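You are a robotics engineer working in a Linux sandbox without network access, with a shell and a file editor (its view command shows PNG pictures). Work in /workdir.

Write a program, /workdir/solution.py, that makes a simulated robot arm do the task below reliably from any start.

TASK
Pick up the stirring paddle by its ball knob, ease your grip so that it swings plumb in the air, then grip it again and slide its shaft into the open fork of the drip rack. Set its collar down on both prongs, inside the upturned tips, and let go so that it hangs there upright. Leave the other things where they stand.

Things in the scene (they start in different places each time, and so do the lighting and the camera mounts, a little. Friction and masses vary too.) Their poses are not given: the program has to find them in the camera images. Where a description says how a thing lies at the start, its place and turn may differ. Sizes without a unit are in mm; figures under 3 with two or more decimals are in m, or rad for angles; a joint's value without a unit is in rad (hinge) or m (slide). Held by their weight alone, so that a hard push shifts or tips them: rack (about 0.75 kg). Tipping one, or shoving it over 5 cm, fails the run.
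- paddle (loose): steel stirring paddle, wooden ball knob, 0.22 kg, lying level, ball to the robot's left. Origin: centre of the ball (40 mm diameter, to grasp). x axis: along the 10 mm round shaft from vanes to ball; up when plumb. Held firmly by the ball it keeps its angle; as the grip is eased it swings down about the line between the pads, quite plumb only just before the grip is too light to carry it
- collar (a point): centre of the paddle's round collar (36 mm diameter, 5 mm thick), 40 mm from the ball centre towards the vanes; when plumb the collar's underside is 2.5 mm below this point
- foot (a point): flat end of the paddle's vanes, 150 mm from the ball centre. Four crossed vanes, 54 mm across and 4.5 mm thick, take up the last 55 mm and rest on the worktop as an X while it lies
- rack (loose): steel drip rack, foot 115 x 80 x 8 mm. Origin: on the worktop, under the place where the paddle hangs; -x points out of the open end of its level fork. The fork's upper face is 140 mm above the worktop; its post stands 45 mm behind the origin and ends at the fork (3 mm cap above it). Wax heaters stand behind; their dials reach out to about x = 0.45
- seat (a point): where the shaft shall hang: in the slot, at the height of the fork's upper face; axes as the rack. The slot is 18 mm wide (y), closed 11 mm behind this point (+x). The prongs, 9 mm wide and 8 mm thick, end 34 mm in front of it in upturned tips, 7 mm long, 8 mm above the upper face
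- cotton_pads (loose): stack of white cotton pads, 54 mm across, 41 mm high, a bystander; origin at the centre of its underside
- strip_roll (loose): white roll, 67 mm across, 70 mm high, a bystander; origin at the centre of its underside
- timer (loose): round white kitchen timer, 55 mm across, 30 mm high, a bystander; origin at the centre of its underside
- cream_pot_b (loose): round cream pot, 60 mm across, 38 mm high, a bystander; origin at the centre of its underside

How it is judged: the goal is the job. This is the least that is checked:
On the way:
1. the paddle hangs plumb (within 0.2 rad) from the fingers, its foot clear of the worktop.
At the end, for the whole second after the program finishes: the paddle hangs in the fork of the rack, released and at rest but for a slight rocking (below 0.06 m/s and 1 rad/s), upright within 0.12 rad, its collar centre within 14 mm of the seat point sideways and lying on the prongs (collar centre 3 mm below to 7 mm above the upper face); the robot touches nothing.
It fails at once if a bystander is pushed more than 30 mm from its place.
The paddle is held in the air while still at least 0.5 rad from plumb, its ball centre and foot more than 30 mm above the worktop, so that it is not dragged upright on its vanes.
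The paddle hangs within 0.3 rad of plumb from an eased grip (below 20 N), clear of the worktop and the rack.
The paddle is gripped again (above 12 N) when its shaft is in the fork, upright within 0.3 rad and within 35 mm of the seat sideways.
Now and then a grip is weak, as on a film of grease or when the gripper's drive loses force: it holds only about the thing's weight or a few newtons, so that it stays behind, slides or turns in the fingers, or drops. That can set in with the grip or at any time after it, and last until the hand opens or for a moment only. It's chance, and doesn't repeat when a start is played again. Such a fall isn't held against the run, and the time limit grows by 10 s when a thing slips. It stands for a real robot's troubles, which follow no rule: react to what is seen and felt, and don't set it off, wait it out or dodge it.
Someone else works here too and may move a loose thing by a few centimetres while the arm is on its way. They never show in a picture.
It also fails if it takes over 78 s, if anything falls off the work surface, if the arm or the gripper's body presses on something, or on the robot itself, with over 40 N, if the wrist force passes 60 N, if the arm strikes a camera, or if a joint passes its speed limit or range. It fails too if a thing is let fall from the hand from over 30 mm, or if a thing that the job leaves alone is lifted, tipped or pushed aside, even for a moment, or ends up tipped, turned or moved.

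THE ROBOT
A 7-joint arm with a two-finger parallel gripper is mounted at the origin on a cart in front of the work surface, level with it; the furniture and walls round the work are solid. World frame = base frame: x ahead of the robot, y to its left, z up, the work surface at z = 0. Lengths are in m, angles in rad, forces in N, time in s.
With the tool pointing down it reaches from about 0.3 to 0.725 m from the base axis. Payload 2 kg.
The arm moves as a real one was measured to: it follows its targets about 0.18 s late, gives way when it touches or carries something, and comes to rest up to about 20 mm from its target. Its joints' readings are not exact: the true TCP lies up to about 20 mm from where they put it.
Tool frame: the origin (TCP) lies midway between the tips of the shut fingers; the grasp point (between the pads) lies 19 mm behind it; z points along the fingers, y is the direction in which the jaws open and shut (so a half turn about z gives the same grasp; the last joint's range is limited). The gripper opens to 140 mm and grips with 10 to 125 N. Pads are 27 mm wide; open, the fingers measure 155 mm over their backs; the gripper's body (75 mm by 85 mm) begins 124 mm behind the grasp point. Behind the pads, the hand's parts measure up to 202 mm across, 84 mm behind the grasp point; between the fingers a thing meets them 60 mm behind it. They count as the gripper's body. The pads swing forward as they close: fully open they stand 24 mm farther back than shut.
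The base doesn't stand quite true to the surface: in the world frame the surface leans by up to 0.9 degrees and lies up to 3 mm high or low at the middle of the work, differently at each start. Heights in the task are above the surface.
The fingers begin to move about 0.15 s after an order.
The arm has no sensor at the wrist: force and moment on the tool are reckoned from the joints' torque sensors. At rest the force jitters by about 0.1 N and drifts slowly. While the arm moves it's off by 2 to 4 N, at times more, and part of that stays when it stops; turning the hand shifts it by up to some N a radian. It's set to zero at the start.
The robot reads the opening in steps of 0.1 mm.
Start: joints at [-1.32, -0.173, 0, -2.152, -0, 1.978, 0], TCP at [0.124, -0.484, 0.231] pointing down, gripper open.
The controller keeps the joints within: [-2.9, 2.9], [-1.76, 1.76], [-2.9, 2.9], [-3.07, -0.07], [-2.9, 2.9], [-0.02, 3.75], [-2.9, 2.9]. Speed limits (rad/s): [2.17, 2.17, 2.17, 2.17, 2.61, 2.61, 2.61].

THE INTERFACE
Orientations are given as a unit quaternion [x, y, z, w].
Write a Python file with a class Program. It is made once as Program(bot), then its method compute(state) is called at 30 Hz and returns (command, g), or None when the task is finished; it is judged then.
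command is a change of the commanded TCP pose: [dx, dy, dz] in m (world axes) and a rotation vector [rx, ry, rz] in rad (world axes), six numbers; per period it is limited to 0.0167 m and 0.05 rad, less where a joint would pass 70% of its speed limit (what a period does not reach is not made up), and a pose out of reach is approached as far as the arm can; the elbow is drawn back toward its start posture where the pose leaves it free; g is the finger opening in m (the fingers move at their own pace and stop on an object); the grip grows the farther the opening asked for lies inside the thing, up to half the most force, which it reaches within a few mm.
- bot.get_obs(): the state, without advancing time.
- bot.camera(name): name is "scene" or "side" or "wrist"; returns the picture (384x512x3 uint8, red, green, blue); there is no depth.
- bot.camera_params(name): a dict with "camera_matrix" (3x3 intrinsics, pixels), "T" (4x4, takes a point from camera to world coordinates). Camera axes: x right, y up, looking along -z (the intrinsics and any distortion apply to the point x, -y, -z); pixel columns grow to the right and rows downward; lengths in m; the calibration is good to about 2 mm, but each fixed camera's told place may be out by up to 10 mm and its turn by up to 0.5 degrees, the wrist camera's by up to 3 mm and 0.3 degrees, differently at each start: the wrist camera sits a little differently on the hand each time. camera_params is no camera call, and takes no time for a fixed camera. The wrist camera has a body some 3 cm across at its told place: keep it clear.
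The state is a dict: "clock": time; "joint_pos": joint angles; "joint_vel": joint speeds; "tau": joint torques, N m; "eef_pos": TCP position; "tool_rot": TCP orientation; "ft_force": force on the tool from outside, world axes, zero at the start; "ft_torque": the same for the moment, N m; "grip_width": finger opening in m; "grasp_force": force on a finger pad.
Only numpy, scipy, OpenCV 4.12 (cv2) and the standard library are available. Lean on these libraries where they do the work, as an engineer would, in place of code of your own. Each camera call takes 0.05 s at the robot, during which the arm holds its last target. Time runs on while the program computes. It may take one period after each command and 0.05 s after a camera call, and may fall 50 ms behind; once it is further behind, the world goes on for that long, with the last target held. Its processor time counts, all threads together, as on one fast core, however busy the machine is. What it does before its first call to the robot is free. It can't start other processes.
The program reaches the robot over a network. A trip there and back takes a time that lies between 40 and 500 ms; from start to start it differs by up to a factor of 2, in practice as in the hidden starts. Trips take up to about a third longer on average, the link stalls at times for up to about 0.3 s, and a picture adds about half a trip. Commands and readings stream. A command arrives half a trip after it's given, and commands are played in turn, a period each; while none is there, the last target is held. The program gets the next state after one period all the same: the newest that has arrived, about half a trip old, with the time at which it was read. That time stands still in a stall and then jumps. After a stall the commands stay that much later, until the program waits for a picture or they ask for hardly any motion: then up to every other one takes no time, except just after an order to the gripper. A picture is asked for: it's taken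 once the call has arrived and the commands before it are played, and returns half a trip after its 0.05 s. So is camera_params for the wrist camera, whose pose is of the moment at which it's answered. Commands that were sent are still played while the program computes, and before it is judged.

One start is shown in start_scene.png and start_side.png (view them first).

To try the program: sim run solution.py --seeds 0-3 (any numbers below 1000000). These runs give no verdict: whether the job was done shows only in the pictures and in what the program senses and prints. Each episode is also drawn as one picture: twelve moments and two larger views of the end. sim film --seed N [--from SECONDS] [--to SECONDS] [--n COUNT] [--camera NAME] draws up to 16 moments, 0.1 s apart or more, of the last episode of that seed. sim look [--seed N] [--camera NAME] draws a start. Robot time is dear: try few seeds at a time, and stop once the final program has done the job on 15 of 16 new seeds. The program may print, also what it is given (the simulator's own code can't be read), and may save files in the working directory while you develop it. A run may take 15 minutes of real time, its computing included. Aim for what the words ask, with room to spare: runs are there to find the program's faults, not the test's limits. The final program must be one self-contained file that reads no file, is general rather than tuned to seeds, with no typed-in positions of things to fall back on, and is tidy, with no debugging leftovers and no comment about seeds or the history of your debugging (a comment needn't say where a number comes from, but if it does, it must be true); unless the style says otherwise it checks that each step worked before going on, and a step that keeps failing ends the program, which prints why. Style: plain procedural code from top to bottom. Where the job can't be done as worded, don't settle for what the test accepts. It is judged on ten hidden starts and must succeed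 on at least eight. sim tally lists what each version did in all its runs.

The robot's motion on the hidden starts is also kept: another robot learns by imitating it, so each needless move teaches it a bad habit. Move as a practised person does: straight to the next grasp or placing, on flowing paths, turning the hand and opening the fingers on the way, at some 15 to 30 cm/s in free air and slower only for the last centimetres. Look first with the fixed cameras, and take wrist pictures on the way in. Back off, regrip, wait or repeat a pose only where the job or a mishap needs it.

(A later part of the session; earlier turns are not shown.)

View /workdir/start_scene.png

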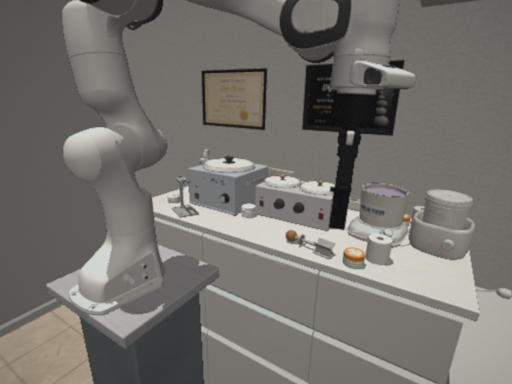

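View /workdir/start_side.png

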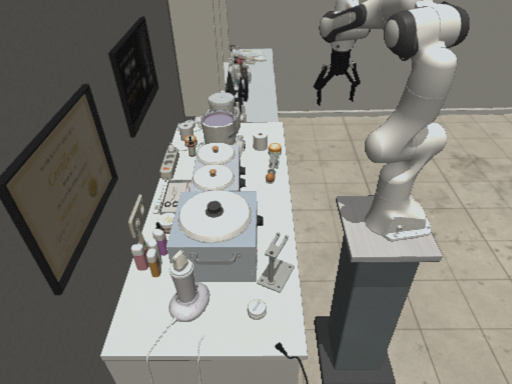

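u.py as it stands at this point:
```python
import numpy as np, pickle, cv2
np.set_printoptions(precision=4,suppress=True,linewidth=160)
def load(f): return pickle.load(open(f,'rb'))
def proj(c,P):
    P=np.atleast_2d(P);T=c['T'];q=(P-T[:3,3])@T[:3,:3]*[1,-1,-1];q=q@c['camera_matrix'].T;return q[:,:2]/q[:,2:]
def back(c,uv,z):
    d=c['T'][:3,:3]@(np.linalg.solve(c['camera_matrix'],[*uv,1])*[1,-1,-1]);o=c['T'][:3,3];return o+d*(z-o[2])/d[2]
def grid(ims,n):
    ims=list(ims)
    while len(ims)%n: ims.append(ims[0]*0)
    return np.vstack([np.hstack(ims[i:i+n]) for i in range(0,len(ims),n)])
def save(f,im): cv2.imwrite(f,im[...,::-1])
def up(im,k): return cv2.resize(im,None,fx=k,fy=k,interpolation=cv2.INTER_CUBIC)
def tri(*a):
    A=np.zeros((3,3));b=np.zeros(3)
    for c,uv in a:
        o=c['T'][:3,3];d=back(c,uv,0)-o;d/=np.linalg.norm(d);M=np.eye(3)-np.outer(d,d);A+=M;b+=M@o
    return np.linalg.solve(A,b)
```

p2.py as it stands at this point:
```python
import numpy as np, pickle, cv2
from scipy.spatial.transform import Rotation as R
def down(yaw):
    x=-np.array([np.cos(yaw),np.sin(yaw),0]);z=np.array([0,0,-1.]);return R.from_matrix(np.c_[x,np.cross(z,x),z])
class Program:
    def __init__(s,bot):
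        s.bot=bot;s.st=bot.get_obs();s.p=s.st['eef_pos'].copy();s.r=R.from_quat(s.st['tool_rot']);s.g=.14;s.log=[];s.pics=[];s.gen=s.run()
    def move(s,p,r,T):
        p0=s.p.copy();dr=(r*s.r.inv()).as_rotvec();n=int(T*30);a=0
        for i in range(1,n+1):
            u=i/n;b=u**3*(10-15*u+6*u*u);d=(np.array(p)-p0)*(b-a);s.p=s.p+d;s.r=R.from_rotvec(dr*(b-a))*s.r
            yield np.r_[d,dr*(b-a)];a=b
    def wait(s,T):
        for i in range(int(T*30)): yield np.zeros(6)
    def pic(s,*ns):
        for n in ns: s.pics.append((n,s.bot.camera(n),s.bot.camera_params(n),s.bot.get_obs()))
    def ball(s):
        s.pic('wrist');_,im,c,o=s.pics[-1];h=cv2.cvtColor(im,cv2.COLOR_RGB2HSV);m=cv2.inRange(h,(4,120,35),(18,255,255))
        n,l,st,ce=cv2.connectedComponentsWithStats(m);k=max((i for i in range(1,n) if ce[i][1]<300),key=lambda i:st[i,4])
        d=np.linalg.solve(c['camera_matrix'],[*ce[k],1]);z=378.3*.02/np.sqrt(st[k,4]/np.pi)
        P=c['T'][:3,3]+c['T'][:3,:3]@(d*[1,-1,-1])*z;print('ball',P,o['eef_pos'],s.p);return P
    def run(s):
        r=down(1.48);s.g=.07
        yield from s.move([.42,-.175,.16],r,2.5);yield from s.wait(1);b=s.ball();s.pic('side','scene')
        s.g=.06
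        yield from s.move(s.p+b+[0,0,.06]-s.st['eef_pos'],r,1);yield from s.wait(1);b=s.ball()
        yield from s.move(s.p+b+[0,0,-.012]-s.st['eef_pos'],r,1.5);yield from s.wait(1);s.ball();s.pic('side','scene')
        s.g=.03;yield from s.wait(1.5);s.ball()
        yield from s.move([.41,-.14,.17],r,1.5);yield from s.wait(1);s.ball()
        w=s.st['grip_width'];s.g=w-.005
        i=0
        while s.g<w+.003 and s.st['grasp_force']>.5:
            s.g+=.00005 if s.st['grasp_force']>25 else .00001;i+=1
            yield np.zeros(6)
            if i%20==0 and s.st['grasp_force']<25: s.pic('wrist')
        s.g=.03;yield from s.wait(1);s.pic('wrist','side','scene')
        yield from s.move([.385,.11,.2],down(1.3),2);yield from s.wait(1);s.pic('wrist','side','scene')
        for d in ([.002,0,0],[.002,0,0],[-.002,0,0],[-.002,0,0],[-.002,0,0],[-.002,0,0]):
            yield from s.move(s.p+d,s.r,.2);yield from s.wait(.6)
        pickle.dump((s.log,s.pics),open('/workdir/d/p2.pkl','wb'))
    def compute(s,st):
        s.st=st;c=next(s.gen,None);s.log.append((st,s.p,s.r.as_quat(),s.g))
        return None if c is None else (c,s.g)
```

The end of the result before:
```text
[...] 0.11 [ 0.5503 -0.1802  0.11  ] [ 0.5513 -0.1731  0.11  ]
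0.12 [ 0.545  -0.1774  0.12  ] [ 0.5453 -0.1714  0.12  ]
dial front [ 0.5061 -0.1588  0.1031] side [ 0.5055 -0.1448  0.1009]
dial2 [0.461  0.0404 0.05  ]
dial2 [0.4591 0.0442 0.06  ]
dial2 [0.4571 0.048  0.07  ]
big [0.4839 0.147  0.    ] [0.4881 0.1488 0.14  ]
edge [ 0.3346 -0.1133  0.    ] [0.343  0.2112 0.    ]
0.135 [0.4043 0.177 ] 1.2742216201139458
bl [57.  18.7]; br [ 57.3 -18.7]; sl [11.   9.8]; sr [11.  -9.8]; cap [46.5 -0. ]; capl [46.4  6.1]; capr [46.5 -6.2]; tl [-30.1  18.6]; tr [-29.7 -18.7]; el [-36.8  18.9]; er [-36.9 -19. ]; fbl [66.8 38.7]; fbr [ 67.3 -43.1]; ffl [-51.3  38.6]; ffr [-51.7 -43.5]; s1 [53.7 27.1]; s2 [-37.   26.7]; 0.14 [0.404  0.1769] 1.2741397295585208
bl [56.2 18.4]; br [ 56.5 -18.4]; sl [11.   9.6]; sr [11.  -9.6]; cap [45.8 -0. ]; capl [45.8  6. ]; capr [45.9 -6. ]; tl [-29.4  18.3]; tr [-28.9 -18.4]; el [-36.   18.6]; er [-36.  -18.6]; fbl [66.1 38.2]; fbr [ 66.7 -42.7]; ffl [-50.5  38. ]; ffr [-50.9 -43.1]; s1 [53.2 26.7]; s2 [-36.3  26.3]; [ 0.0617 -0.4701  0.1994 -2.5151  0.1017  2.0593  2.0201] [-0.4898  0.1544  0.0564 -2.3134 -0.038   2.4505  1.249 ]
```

```bash
cd /workdir; cat > t.py <<'E'
from u import *
from scipy.spatial.transform import Rotation as R
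L,P=load('d/p2.pkl')
outs=[]
for i in (4,8):
    _,im,c,o=P[i];r=R.from_quat(o['tool_rot']).as_matrix()
    Y,S=np.meshgrid(np.arange(100,-100,-.25),np.arange(-10,160,.25))
    W=np.c_[np.full(Y.size,-13.5),Y.ravel(),-S.ravel()]/1e3@r.T+o['eef_pos']
    uv=proj(c,W).reshape(*Y.shape,2).astype('f4');w=cv2.remap((255*(im/255)**.5).astype('u1'),uv,None,1)
    w[::40]=(255,0,0);w[:,::40]=(255,0,0);w[:,400]=(0,255,0);w[40]=(0,255,0);outs.append(w)
D=[load('d/start%d.pkl'%i) for i in range(12)]
def blob(im,uv,m,r):
    n,l,st,ce=cv2.connectedComponentsWithStats(m.astype('u1'));k=[i for i in range(1,n) if st[i,4]>12];return min(ce[k],key=lambda c:np.linalg.norm(c-uv))
for d in D:
    out=[]
    a=[]
    for n in('scene','side'):
        im,c=d[n];h=cv2.cvtColor(im,cv2.COLOR_RGB2HSV);a.append((c,blob(im,proj(c,[.41,-.2,0])[0],cv2.inRange(h,(3,100,35),(18,255,255)),0)))
    out.append(tri(*a))
    for y in (-.155,-.235):
        a=[]
        for n in('scene','side'):
            im,c=d[n];uv=proj(c,[.515,y,.08])[0];g=im.mean(2);u,v=uv.astype(int);p=g[v-9:v+9,u-9:u+9];a.append((c,blob(im,uv,g<(np.percentile(p,5)*.55+np.percentile(p,70)*.45 if n=='scene' else np.percentile(p,3)+25),0)))
        out.append(tri(*a))
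    print(*out)
save('a.png',np.hstack(outs))
E
python3 t.py
```

View /workdir/a.png

```text
[ 0.4608 -0.1862  0.0224] [ 0.5207 -0.1481  0.0746] [ 0.5238 -0.2287  0.0729]
[ 0.4327 -0.1742  0.0216] [ 0.5186 -0.1503  0.0767] [ 0.5199 -0.2306  0.0777]
[ 0.4659 -0.2018  0.0098] [ 0.5317 -0.1349  0.0692] [ 0.5342 -0.2163  0.0674]
[ 0.4069 -0.1825  0.0206] [ 0.5152 -0.1484  0.0789] [ 0.5178 -0.228   0.0794]
[ 0.4037 -0.2492  0.0247] [ 0.5218 -0.1406  0.0775] [ 0.5262 -0.2202  0.0767]
[ 0.3932 -0.2188  0.0166] [ 0.5205 -0.1454  0.0731] [ 0.524  -0.2254  0.0727]
[ 0.3821 -0.2747  0.0287] [ 0.5223 -0.1395  0.0837] [ 0.524  -0.2194  0.0837]
[ 0.469  -0.2084  0.0215] [ 0.523  -0.1472  0.0731] [ 0.5231 -0.2279  0.0718]
[ 0.3943 -0.1372  0.0326] [ 0.5136 -0.1562  0.0855] [ 0.5168 -0.2352  0.0869]
[ 0.4624 -0.2534  0.0161] [ 0.5184 -0.1524  0.0935] [ 0.531  -0.2143  0.0703]
[ 0.4188 -0.1121  0.0271] [ 0.5249 -0.1401  0.0786] [ 0.5277 -0.2204  0.077 ]
[ 0.4205 -0.2897  0.0133] [ 0.5255 -0.1548  0.082 ] [ 0.5404 -0.2164  0.0586]
```

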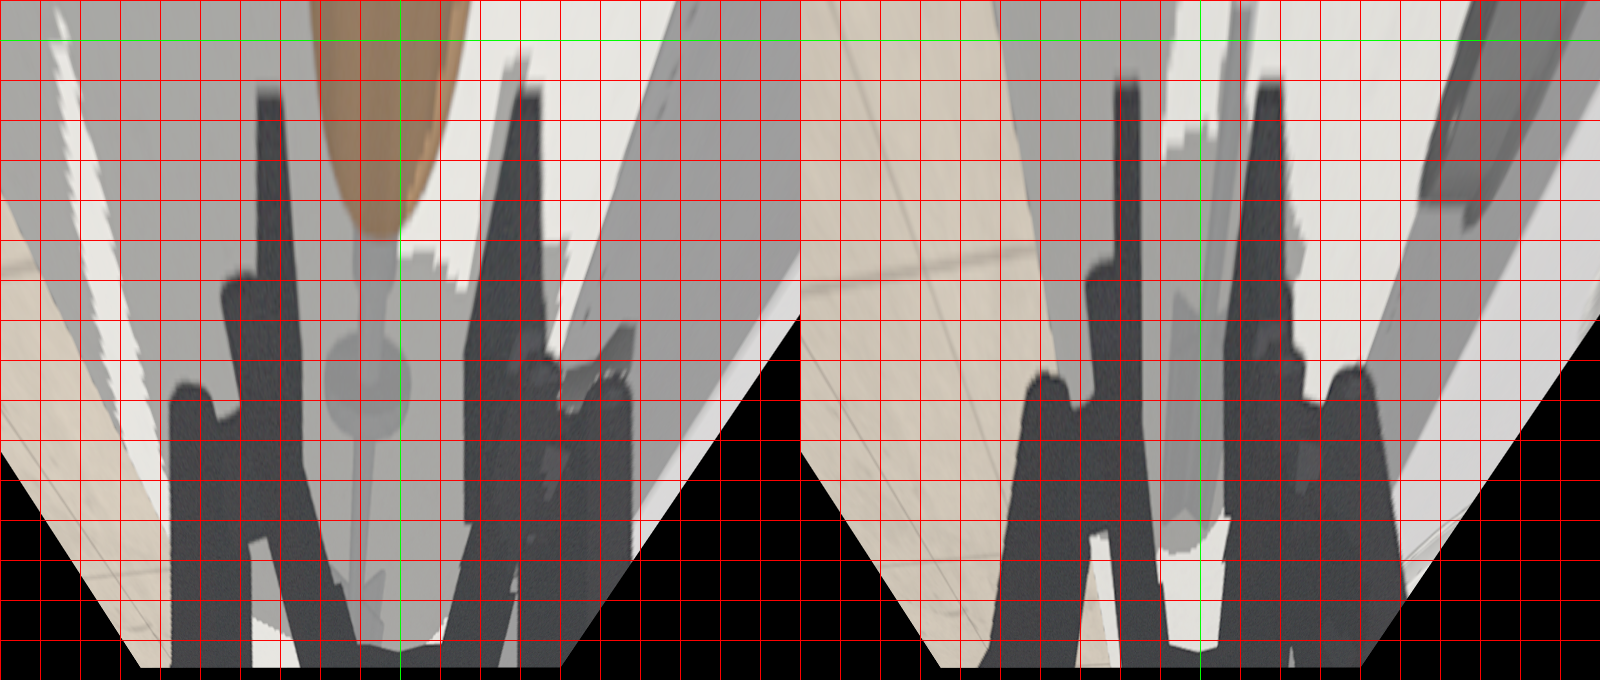

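```bash
cd /workdir; python3 - <<'E'
s=open('p2.py').read()
a=s.index("        r=down(1.48)");b=s.index("        pickle.dump")
s=s[:a]+'''        r=down(1.57);s.g=.07
        yield from s.move([.415,-.19,.12],r,2.5);yield from s.wait(.6);b=s.ball()
        s.g=.056
        yield from s.move(s.p+b+[0,0,.03]-s.st['eef_pos'],r,1);yield from s.wait(.6);b=s.ball()
        yield from s.move(s.p+b+[0,0,-.013]-s.st['eef_pos'],r,1);yield from s.wait(.4)
        for i in range(30):
            d=(b+[0,0,-.013]-s.st['eef_pos'])*.08;s.p=s.p+d;yield np.r_[d,0,0,0]
        s.ball()
        s.g=.03;yield from s.wait(.8);s.ball()
        yield from s.move([.40,-.14,.165],r,1.5);yield from s.wait(.6);s.ball();s.pic('side','scene')
        w=s.st['grip_width'];s.g=w-.004
        i=0
        while s.g<w+.003 and s.st['grasp_force']>2.5:
            s.g+=.00005 if s.st['grasp_force']>25 else .00001;i+=1
            yield np.zeros(6)
            if i%10==0 and s.st['grasp_force']<25: s.pic('wrist')
        s.g=.03;yield from s.wait(.7);s.pic('wrist','side','scene')
        yield from s.move([.385,.05,.19],down(1.45),1.5);yield from s.wait(.6)
        rng=np.random.default_rng(0);c=s.p.copy()
        for a in (.02,.02,.01,.01,.01,.02,.006,.01,.015,.006):
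            yield from s.move(c+rng.uniform(-a,a,3),s.r,.6);yield from s.wait(.5)
        yield from s.move([.385,.19,.19],down(1.45),1.3);yield from s.wait(.6);s.pic('wrist','side','scene')
'''+s[b:].replace('p2.pkl','p3.pkl')
open('p3.py','w').write(s)
E
sim run p3.py --seeds 3; python3 -c "
from u import *
L,P=load('d/p3.pkl');print([(p[0],p[3]['clock'],round(p[3]['grasp_force'],1)) for p in P]);save('a.png',grid([p[1] for p in P],4))
for s,p,q,g in L[::3]:
  if 8<s['clock']<22: print('%.2f %.2f %.2f %.2f'%(s['clock'],g*1e3,s['grip_width']*1e3,s['grasp_force']),s['ft_force'].round(2),s['ft_torque'].round(3),s['tau'][4:].round(3))"
```

View /workdir/a.png

```text
seed 3: ran (39.34 s, 0.06 s of it while the program computed)
  peaks (forces smoothed over 0.04 s; joint_speed as a share of its limit): {'wrist_N': 6.42, 'joint_speed': 0.31}
  printed:
    ball [ 0.41613891 -0.19852866  0.00907944] [ 0.4063529  -0.18644092  0.11974742] [ 0.415 -0.19   0.12 ]
    ball [ 0.41585236 -0.19513989  0.01475392] [ 0.41878991 -0.19845305  0.03688522] [ 0.42484153 -0.20173255  0.03933719]
    ball [ 0.41618741 -0.19345177  0.01779691] [ 0.41513913 -0.1949918   0.00090915] [ 4.17717045e-01 -1.95194109e-01 -2.60077556e-04]
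    ball [ 0.418184   -0.19328024  0.01769703] [ 0.41796475 -0.19542943  0.00190826] [ 4.17717045e-01 -1.95194109e-01 -2.60077556e-04]
    ball [ 0.40016156 -0.14272333  0.17213907] [ 0.4001297  -0.14506949  0.15662926] [ 0.4   -0.14   0.165]
seed 3 drawn, picture: /workdir/pics/film_14_3.png
1 run
[('wrist', 3.2833, 0.0), ('wrist', 5.1, 0.0), ('wrist', 7.7833, 0.0), ('wrist', 8.8, 61.5), ('wrist', 11.1833, 61.4), ('side', 11.325, 61.4), ('scene', 11.475, 61.4), ('wrist', 15.725, 18.4), ('wrist', 16.2667, 16.9), ('wrist', 16.825, 15.5), ('wrist', 17.3833, 14.1), ('wrist', 17.9417, 12.8), ('wrist', 18.475, 11.5), ('wrist', 19.025, 10.3), ('wrist', 19.5667, 9.1), ('wrist', 20.1167, 8.0), ('wrist', 20.675, 6.9), ('wrist', 21.2167, 5.8), ('wrist', 22.15, 61.5), ('side', 22.2917, 61.5), ('scene', 22.4333, 61.5), ('wrist', 37.6583, 61.5), ('side', 37.8083, 61.5), ('scene', 37.95, 61.5)]
8.09 30.00 36.85 55.84 [-3.16  0.97 14.25] [1.16  1.008 0.022] [0.106 2.757 0.454]
8.18 30.00 36.16 61.39 [-0.66 -1.55 -0.17] [ 0.157 -0.124 -0.006] [0.091 3.138 0.434]
8.28 30.00 36.16 61.42 [-0.62 -1.41 -0.04] [ 0.138 -0.13  -0.017] [0.11  3.141 0.437]
8.38 30.00 36.16 61.43 [-0.67 -1.54  0.21] [ 0.142 -0.126 -0.023] [0.135 3.131 0.435]
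8.48 30.00 36.16 61.45 [-0.69 -1.47  0.29] [ 0.154 -0.128 -0.037] [0.125 3.157 0.432]
8.58 30.00 36.16 61.47 [-0.68 -1.38  0.49] [ 0.174 -0.136 -0.034] [0.147 3.151 0.433]
8.90 30.00 36.16 61.53 [-0.66 -1.24  0.8 ] [ 0.189 -0.137 -0.047] [0.157 3.168 0.428]
9.00 30.00 36.16 61.53 [-0.54 -1.21  0.84] [ 0.21  -0.142 -0.045] [0.177 3.171 0.423]
9.10 30.00 36.16 61.55 [-0.68 -1.3   1.02] [ 0.152 -0.119 -0.041] [0.199 3.111 0.416]
9.20 30.00 36.16 61.42 [-0.98 -2.   -0.91] [-0.074 -0.064 -0.035] [0.245 2.932 0.418]
9.29 30.00 36.16 61.34 [-1.7  -1.83 -3.  ] [-0.045  0.09  -0.057] [0.31  2.574 0.4  ]
9.39 30.00 36.16 61.39 [-1.54 -2.23 -5.58] [ 0.044 -0.041 -0.044] [0.46  2.165 0.423]
9.50 30.00 36.16 61.43 [ 0.12 -2.12 -4.52] [ 0.09  -0.135  0.018] [0.783 1.928 0.486]
9.59 30.00 36.16 61.43 [-0.63 -1.   -5.72] [ 0.215 -0.109 -0.017] [0.963 2.238 0.448]
9.69 30.00 36.16 61.43 [-0.47 -1.48 -4.08] [ 0.125 -0.119 -0.01 ] [1.194 2.027 0.443]
9.80 30.00 36.16 61.43 [ 0.35 -1.1  -4.1 ] [ 0.182 -0.188  0.017] [1.194 1.925 0.479]
9.88 30.00 36.16 61.43 [ 0.35 -1.46 -3.05] [ 0.149 -0.164  0.019] [1.254 1.828 0.486]
10.00 30.00 36.16 61.43 [ 0.86 -0.54 -2.89] [ 0.219 -0.186  0.043] [1.24  1.769 0.499]
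10.09 30.00 36.16 61.43 [ 0.04 -0.34 -4.44] [ 0.312 -0.131  0.011] [1.202 2.068 0.469]
10.20 30.00 36.16 61.43 [-0.29 -1.6  -3.53] [ 0.218 -0.082  0.012] [1.342 1.977 0.468]
10.29 30.00 36.16 61.43 [ 0.24 -2.41 -3.71] [ 0.183 -0.113  0.041] [1.418 1.876 0.485]
10.39 30.00 36.16 61.43 [-0.86 -1.39 -5.17] [ 0.283 -0.051 -0.013] [1.293 2.265 0.435]
10.49 30.00 36.16 61.42 [-2.1  -1.18 -4.48] [ 0.265  0.03  -0.069] [1.256 2.397 0.394]
10.59 30.00 36.16 61.42 [-1.73 -0.91 -5.24] [ 0.272  0.004 -0.069] [1.192 2.411 0.401]
10.70 30.00 36.16 61.42 [-1.57 -1.21 -5.18] [ 0.263 -0.005 -0.05 ] [1.161 2.398 0.405]
10.79 30.00 36.16 61.42 [-1.59 -1.14 -5.04] [ 0.258 -0.002 -0.053] [1.138 2.371 0.412]
10.90 32.21 36.16 61.42 [-1.65 -1.14 -4.66] [ 0.249  0.002 -0.057] [1.099 2.344 0.406]
11.57 32.36 36.16 61.42 [-1.58 -1.11 -4.79] [ 0.252 -0.008 -0.046] [1.042 2.349 0.406]
11.68 32.51 36.16 61.42 [-1.61 -1.17 -4.81] [ 0.252 -0.008 -0.052] [1.027 2.344 0.409]
11.78 32.66 36.16 61.42 [-1.54 -1.23 -4.85] [ 0.246 -0.007 -0.058] [0.994 2.356 0.418]
11.87 32.81 36.16 61.42 [-1.49 -1.23 -4.99] [ 0.258 -0.005 -0.048] [0.955 2.348 0.411]
11.97 32.96 36.02 61.54 [-0.63 -1.11 -5.35] [ 0.377 -0.162 -0.044] [0.911 2.294 0.425]
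12.07 33.11 36.02 61.62 [-1.35 -1.26 -4.55] [ 0.181 -0.039 -0.045] [0.877 2.437 0.415]
12.18 33.26 36.02 61.59 [-1.2  -0.86 -4.95] [ 0.273 -0.03  -0.039] [0.827 2.394 0.421]
12.28 33.41 36.02 61.58 [-1.17 -0.99 -5.01] [ 0.258 -0.034 -0.044] [0.804 2.388 0.427]
12.37 33.56 36.02 61.59 [-1.35 -1.2  -4.87] [ 0.24  -0.027 -0.044] [0.791 2.405 0.415]
12.47 33.71 36.02 61.59 [-1.44 -1.21 -4.91] [ 0.242 -0.015 -0.046] [0.763 2.401 0.414]
12.57 33.86 36.02 61.59 [-1.25 -0.8  -4.99] [ 0.268 -0.037 -0.045] [0.705 2.412 0.412]
12.68 34.01 36.02 61.59 [-1.31 -1.03 -5.24] [ 0.258 -0.029 -0.041] [0.688 2.435 0.414]
12.78 34.16 36.02 61.59 [-1.52 -1.02 -5.06] [ 0.251 -0.008 -0.056] [0.67  2.451 0.411]
12.88 34.31 36.02 61.59 [-1.71 -0.83 -4.95] [ 0.264  0.006 -0.061] [0.634 2.476 0.39 ]
12.97 34.46 36.02 61.59 [-1.49 -0.9  -5.28] [ 0.266 -0.011 -0.048] [0.595 2.47  0.41 ]
13.07 34.61 36.02 61.59 [-1.66 -0.67 -5.31] [ 0.274 -0.003 -0.057] [0.579 2.494 0.401]
13.18 34.76 36.02 61.58 [-1.59 -0.76 -5.2 ] [ 0.269  0.002 -0.065] [0.562 2.491 0.4  ]
13.27 34.91 36.02 61.58 [-1.74 -0.86 -5.32] [ 0.266  0.001 -0.062] [0.551 2.505 0.398]
13.38 35.06 36.02 61.58 [-1.48 -0.71 -5.5 ] [ 0.288 -0.011 -0.054] [0.498 2.492 0.405]
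13.47 35.21 36.02 61.58 [-1.59 -0.75 -5.36] [ 0.274 -0.001 -0.057] [0.494 2.502 0.409]
13.57 35.36 36.02 61.58 [-1.5  -0.51 -5.37] [ 0.297 -0.018 -0.052] [0.448 2.492 0.403]
13.68 35.51 36.02 61.58 [-1.31 -0.5  -5.38] [ 0.289 -0.019 -0.044] [0.426 2.467 0.414]
13.77 35.66 36.02 61.58 [-1.62 -0.63 -5.28] [ 0.281 -0.001 -0.058] [0.417 2.498 0.404]
13.87 35.81 36.02 61.58 [-1.4 -0.5 -5.3] [ 0.284 -0.011 -0.054] [0.403 2.455 0.412]
13.97 35.96 36.02 61.42 [-1.46 -0.47 -5.09] [ 0.28  -0.007 -0.055] [0.387 2.459 0.42 ]
14.07 36.11 36.16 59.18 [-1.52 -0.29 -5.15] [ 0.287 -0.002 -0.053] [0.36  2.476 0.404]
14.18 36.26 36.29 56.31 [-1.53 -0.16 -5.09] [ 0.303 -0.002 -0.059] [0.326 2.495 0.4  ]
14.28 36.41 36.43 53.72 [-1.54 -0.2  -5.24] [ 0.292 -0.011 -0.059] [0.315 2.5   0.399]
14.38 36.56 36.57 51.14 [-1.44 -0.27 -5.21] [ 0.288 -0.01  -0.052] [0.311 2.475 0.413]
14.47 36.71 36.71 48.83 [-1.44 -0.36 -5.25] [ 0.288 -0.015 -0.051] [0.298 2.474 0.402]
14.57 36.86 36.85 46.27 [-1.65 -0.25 -5.25] [ 0.29   0.007 -0.065] [0.275 2.523 0.396]
14.66 37.01 36.98 44.14 [-1.87 -0.17 -5.34] [ 0.303  0.018 -0.069] [0.261 2.57  0.389]
14.77 37.16 37.12 41.21 [-2.08 -0.15 -5.43] [ 0.306  0.025 -0.08 ] [0.239 2.599 0.388]
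14.87 37.31 37.26 38.71 [-1.95 -0.27 -5.37] [ 0.296  0.018 -0.07 ] [0.235 2.572 0.388]
14.97 37.46 37.40 36.22 [-2.12 -0.14 -5.36] [ 0.302  0.038 -0.079] [0.215 2.613 0.385]
15.07 37.61 37.54 33.77 [-2.18 -0.38 -5.41] [ 0.287  0.036 -0.079] [0.221 2.613 0.375]
15.17 37.76 37.54 31.33 [-2.03 -0.35 -5.35] [ 0.281  0.025 -0.077] [0.224 2.581 0.385]
15.27 37.91 37.67 28.92 [-2.04 -0.37 -5.23] [ 0.282  0.037 -0.073] [0.206 2.568 0.38 ]
15.37 38.06 37.81 26.55 [-2.07 -0.48 -4.97] [ 0.244  0.049 -0.073] [0.212 2.557 0.39 ]
15.47 38.17 37.95 23.98 [-1.91 -0.63 -5.2 ] [ 0.215  0.02  -0.063] [0.201 2.559 0.391]
15.82 38.20 38.36 18.29 [-1.11 -0.46 -4.65] [ 0.31  -0.024 -0.038] [0.227 2.333 0.418]
15.93 38.23 38.36 18.29 [-1.16 -0.65 -4.41] [ 0.114 -0.028 -0.038] [0.228 2.329 0.422]
16.03 38.26 38.36 17.86 [-1.32 -1.04 -4.6 ] [ 0.031 -0.018 -0.048] [0.213 2.364 0.397]
16.33 38.29 38.36 16.86 [-1.27 -0.92 -4.51] [ 0.111 -0.011 -0.047] [0.21  2.349 0.398]
16.43 38.32 38.36 16.86 [-1.43 -0.96 -4.4 ] [ 0.075 -0.008 -0.045] [0.231 2.338 0.406]
16.53 38.35 38.36 16.59 [-1.4  -1.06 -4.45] [ 0.057 -0.011 -0.049] [0.211 2.367 0.393]
16.87 38.38 38.50 15.45 [-1.67 -1.13 -4.61] [ 0.082  0.004 -0.06 ] [0.21  2.413 0.391]
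16.96 38.41 38.50 15.45 [-1.71 -1.02 -4.48] [ 0.08   0.009 -0.065] [0.203 2.416 0.395]
17.06 38.44 38.50 15.34 [-1.67 -1.04 -4.51] [ 0.075  0.003 -0.059] [0.194 2.405 0.391]
17.16 38.47 38.50 14.93 [-1.58 -1.   -4.43] [ 0.077 -0.    -0.056] [0.193 2.391 0.391]
17.48 38.50 38.64 14.09 [-1.7  -0.84 -4.27] [ 0.086  0.01  -0.062] [0.174 2.405 0.399]
17.57 38.53 38.64 14.09 [-1.67 -0.78 -4.38] [ 0.085  0.006 -0.057] [0.155 2.404 0.393]
17.68 38.56 38.64 13.76 [-1.62 -0.85 -4.3 ] [ 0.084  0.006 -0.057] [0.157 2.4   0.401]
18.01 38.59 38.64 12.77 [-1.5  -0.64 -4.31] [ 0.09   0.003 -0.058] [0.135 2.378 0.411]
18.11 38.62 38.64 12.77 [-1.57 -0.77 -4.26] [ 0.087 -0.003 -0.06 ] [0.151 2.367 0.411]
18.20 38.65 38.64 12.54 [-1.46 -0.76 -4.15] [ 0.081 -0.007 -0.049] [0.143 2.353 0.405]
18.50 38.68 38.78 11.50 [-1.22 -1.02 -4.26] [ 0.06  -0.023 -0.038] [0.151 2.301 0.421]
18.61 38.71 38.78 11.50 [-1.19 -0.99 -4.24] [ 0.063 -0.026 -0.036] [0.146 2.303 0.423]
18.71 38.74 38.78 11.40 [-1.17 -0.93 -4.32] [ 0.071 -0.024 -0.036] [0.143 2.31  0.414]
18.81 38.77 38.78 11.04 [-1.1  -0.9  -4.32] [ 0.073 -0.027 -0.037] [0.137 2.3   0.422]
19.12 38.80 38.78 10.28 [-1.09 -0.92 -4.33] [ 0.068 -0.027 -0.035] [0.124 2.294 0.419]
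19.22 38.83 38.78 10.28 [-1.17 -0.93 -4.29] [ 0.067 -0.027 -0.036] [0.125 2.304 0.421]
19.31 38.86 38.92 9.99 [-1.11 -0.99 -4.3 ] [ 0.054 -0.02  -0.041] [0.128 2.298 0.416]
19.62 38.89 38.92 9.10 [-1.13 -1.13 -4.28] [ 0.053 -0.02  -0.037] [0.136 2.291 0.423]
19.73 38.92 38.92 9.10 [-1.13 -1.07 -4.16] [ 0.052 -0.02  -0.035] [0.134 2.271 0.415]
19.82 38.95 38.92 8.91 [-1.06 -1.04 -4.21] [ 0.053 -0.025 -0.036] [0.123 2.28  0.413]
20.14 38.98 39.05 7.96 [-1.16 -0.92 -4.16] [ 0.059 -0.016 -0.037] [0.113 2.281 0.416]
20.25 39.01 39.05 7.96 [-1.2  -0.99 -4.11] [ 0.05  -0.018 -0.035] [0.126 2.291 0.418]
20.34 39.04 39.05 7.88 [-1.26 -0.99 -4.06] [ 0.054 -0.017 -0.042] [0.115 2.299 0.411]
20.44 39.07 39.05 7.55 [-1.27 -0.92 -4.13] [ 0.055 -0.017 -0.046] [0.107 2.307 0.412]
20.77 39.10 39.05 6.86 [-1.31 -0.94 -4.15] [ 0.055 -0.012 -0.042] [0.109 2.308 0.425]
20.88 39.13 39.05 6.86 [-1.19 -0.94 -4.09] [ 0.062 -0.01  -0.039] [0.103 2.308 0.424]
20.98 39.16 39.19 6.55 [-1.22 -0.93 -4.14] [ 0.058 -0.022 -0.034] [0.098 2.311 0.421]
21.29 30.00 39.19 5.80 [-1.3  -1.06 -3.98] [ 0.047 -0.013 -0.045] [0.107 2.287 0.417]
21.38 30.00 39.19 5.80 [-1.19 -1.03 -4.02] [ 0.046 -0.019 -0.041] [0.104 2.285 0.42 ]
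21.49 30.00 36.02 61.42 [-1.4  -0.94 -4.26] [ 0.04   0.038 -0.04 ] [0.093 2.301 0.416]
21.58 30.00 36.02 61.45 [-1.3  -1.07 -3.89] [ 0.088 -0.006 -0.045] [0.116 2.301 0.402]
21.69 30.00 36.02 61.45 [-1.3  -1.04 -4.  ] [ 0.039 -0.005 -0.042] [0.109 2.288 0.41 ]
21.79 30.00 36.02 61.45 [-1.11 -0.96 -3.69] [ 0.037 -0.01  -0.031] [0.109 2.223 0.414]
21.89 30.00 36.02 61.45 [-0.9  -0.95 -3.53] [ 0.038 -0.039 -0.026] [0.099 2.221 0.426]
```

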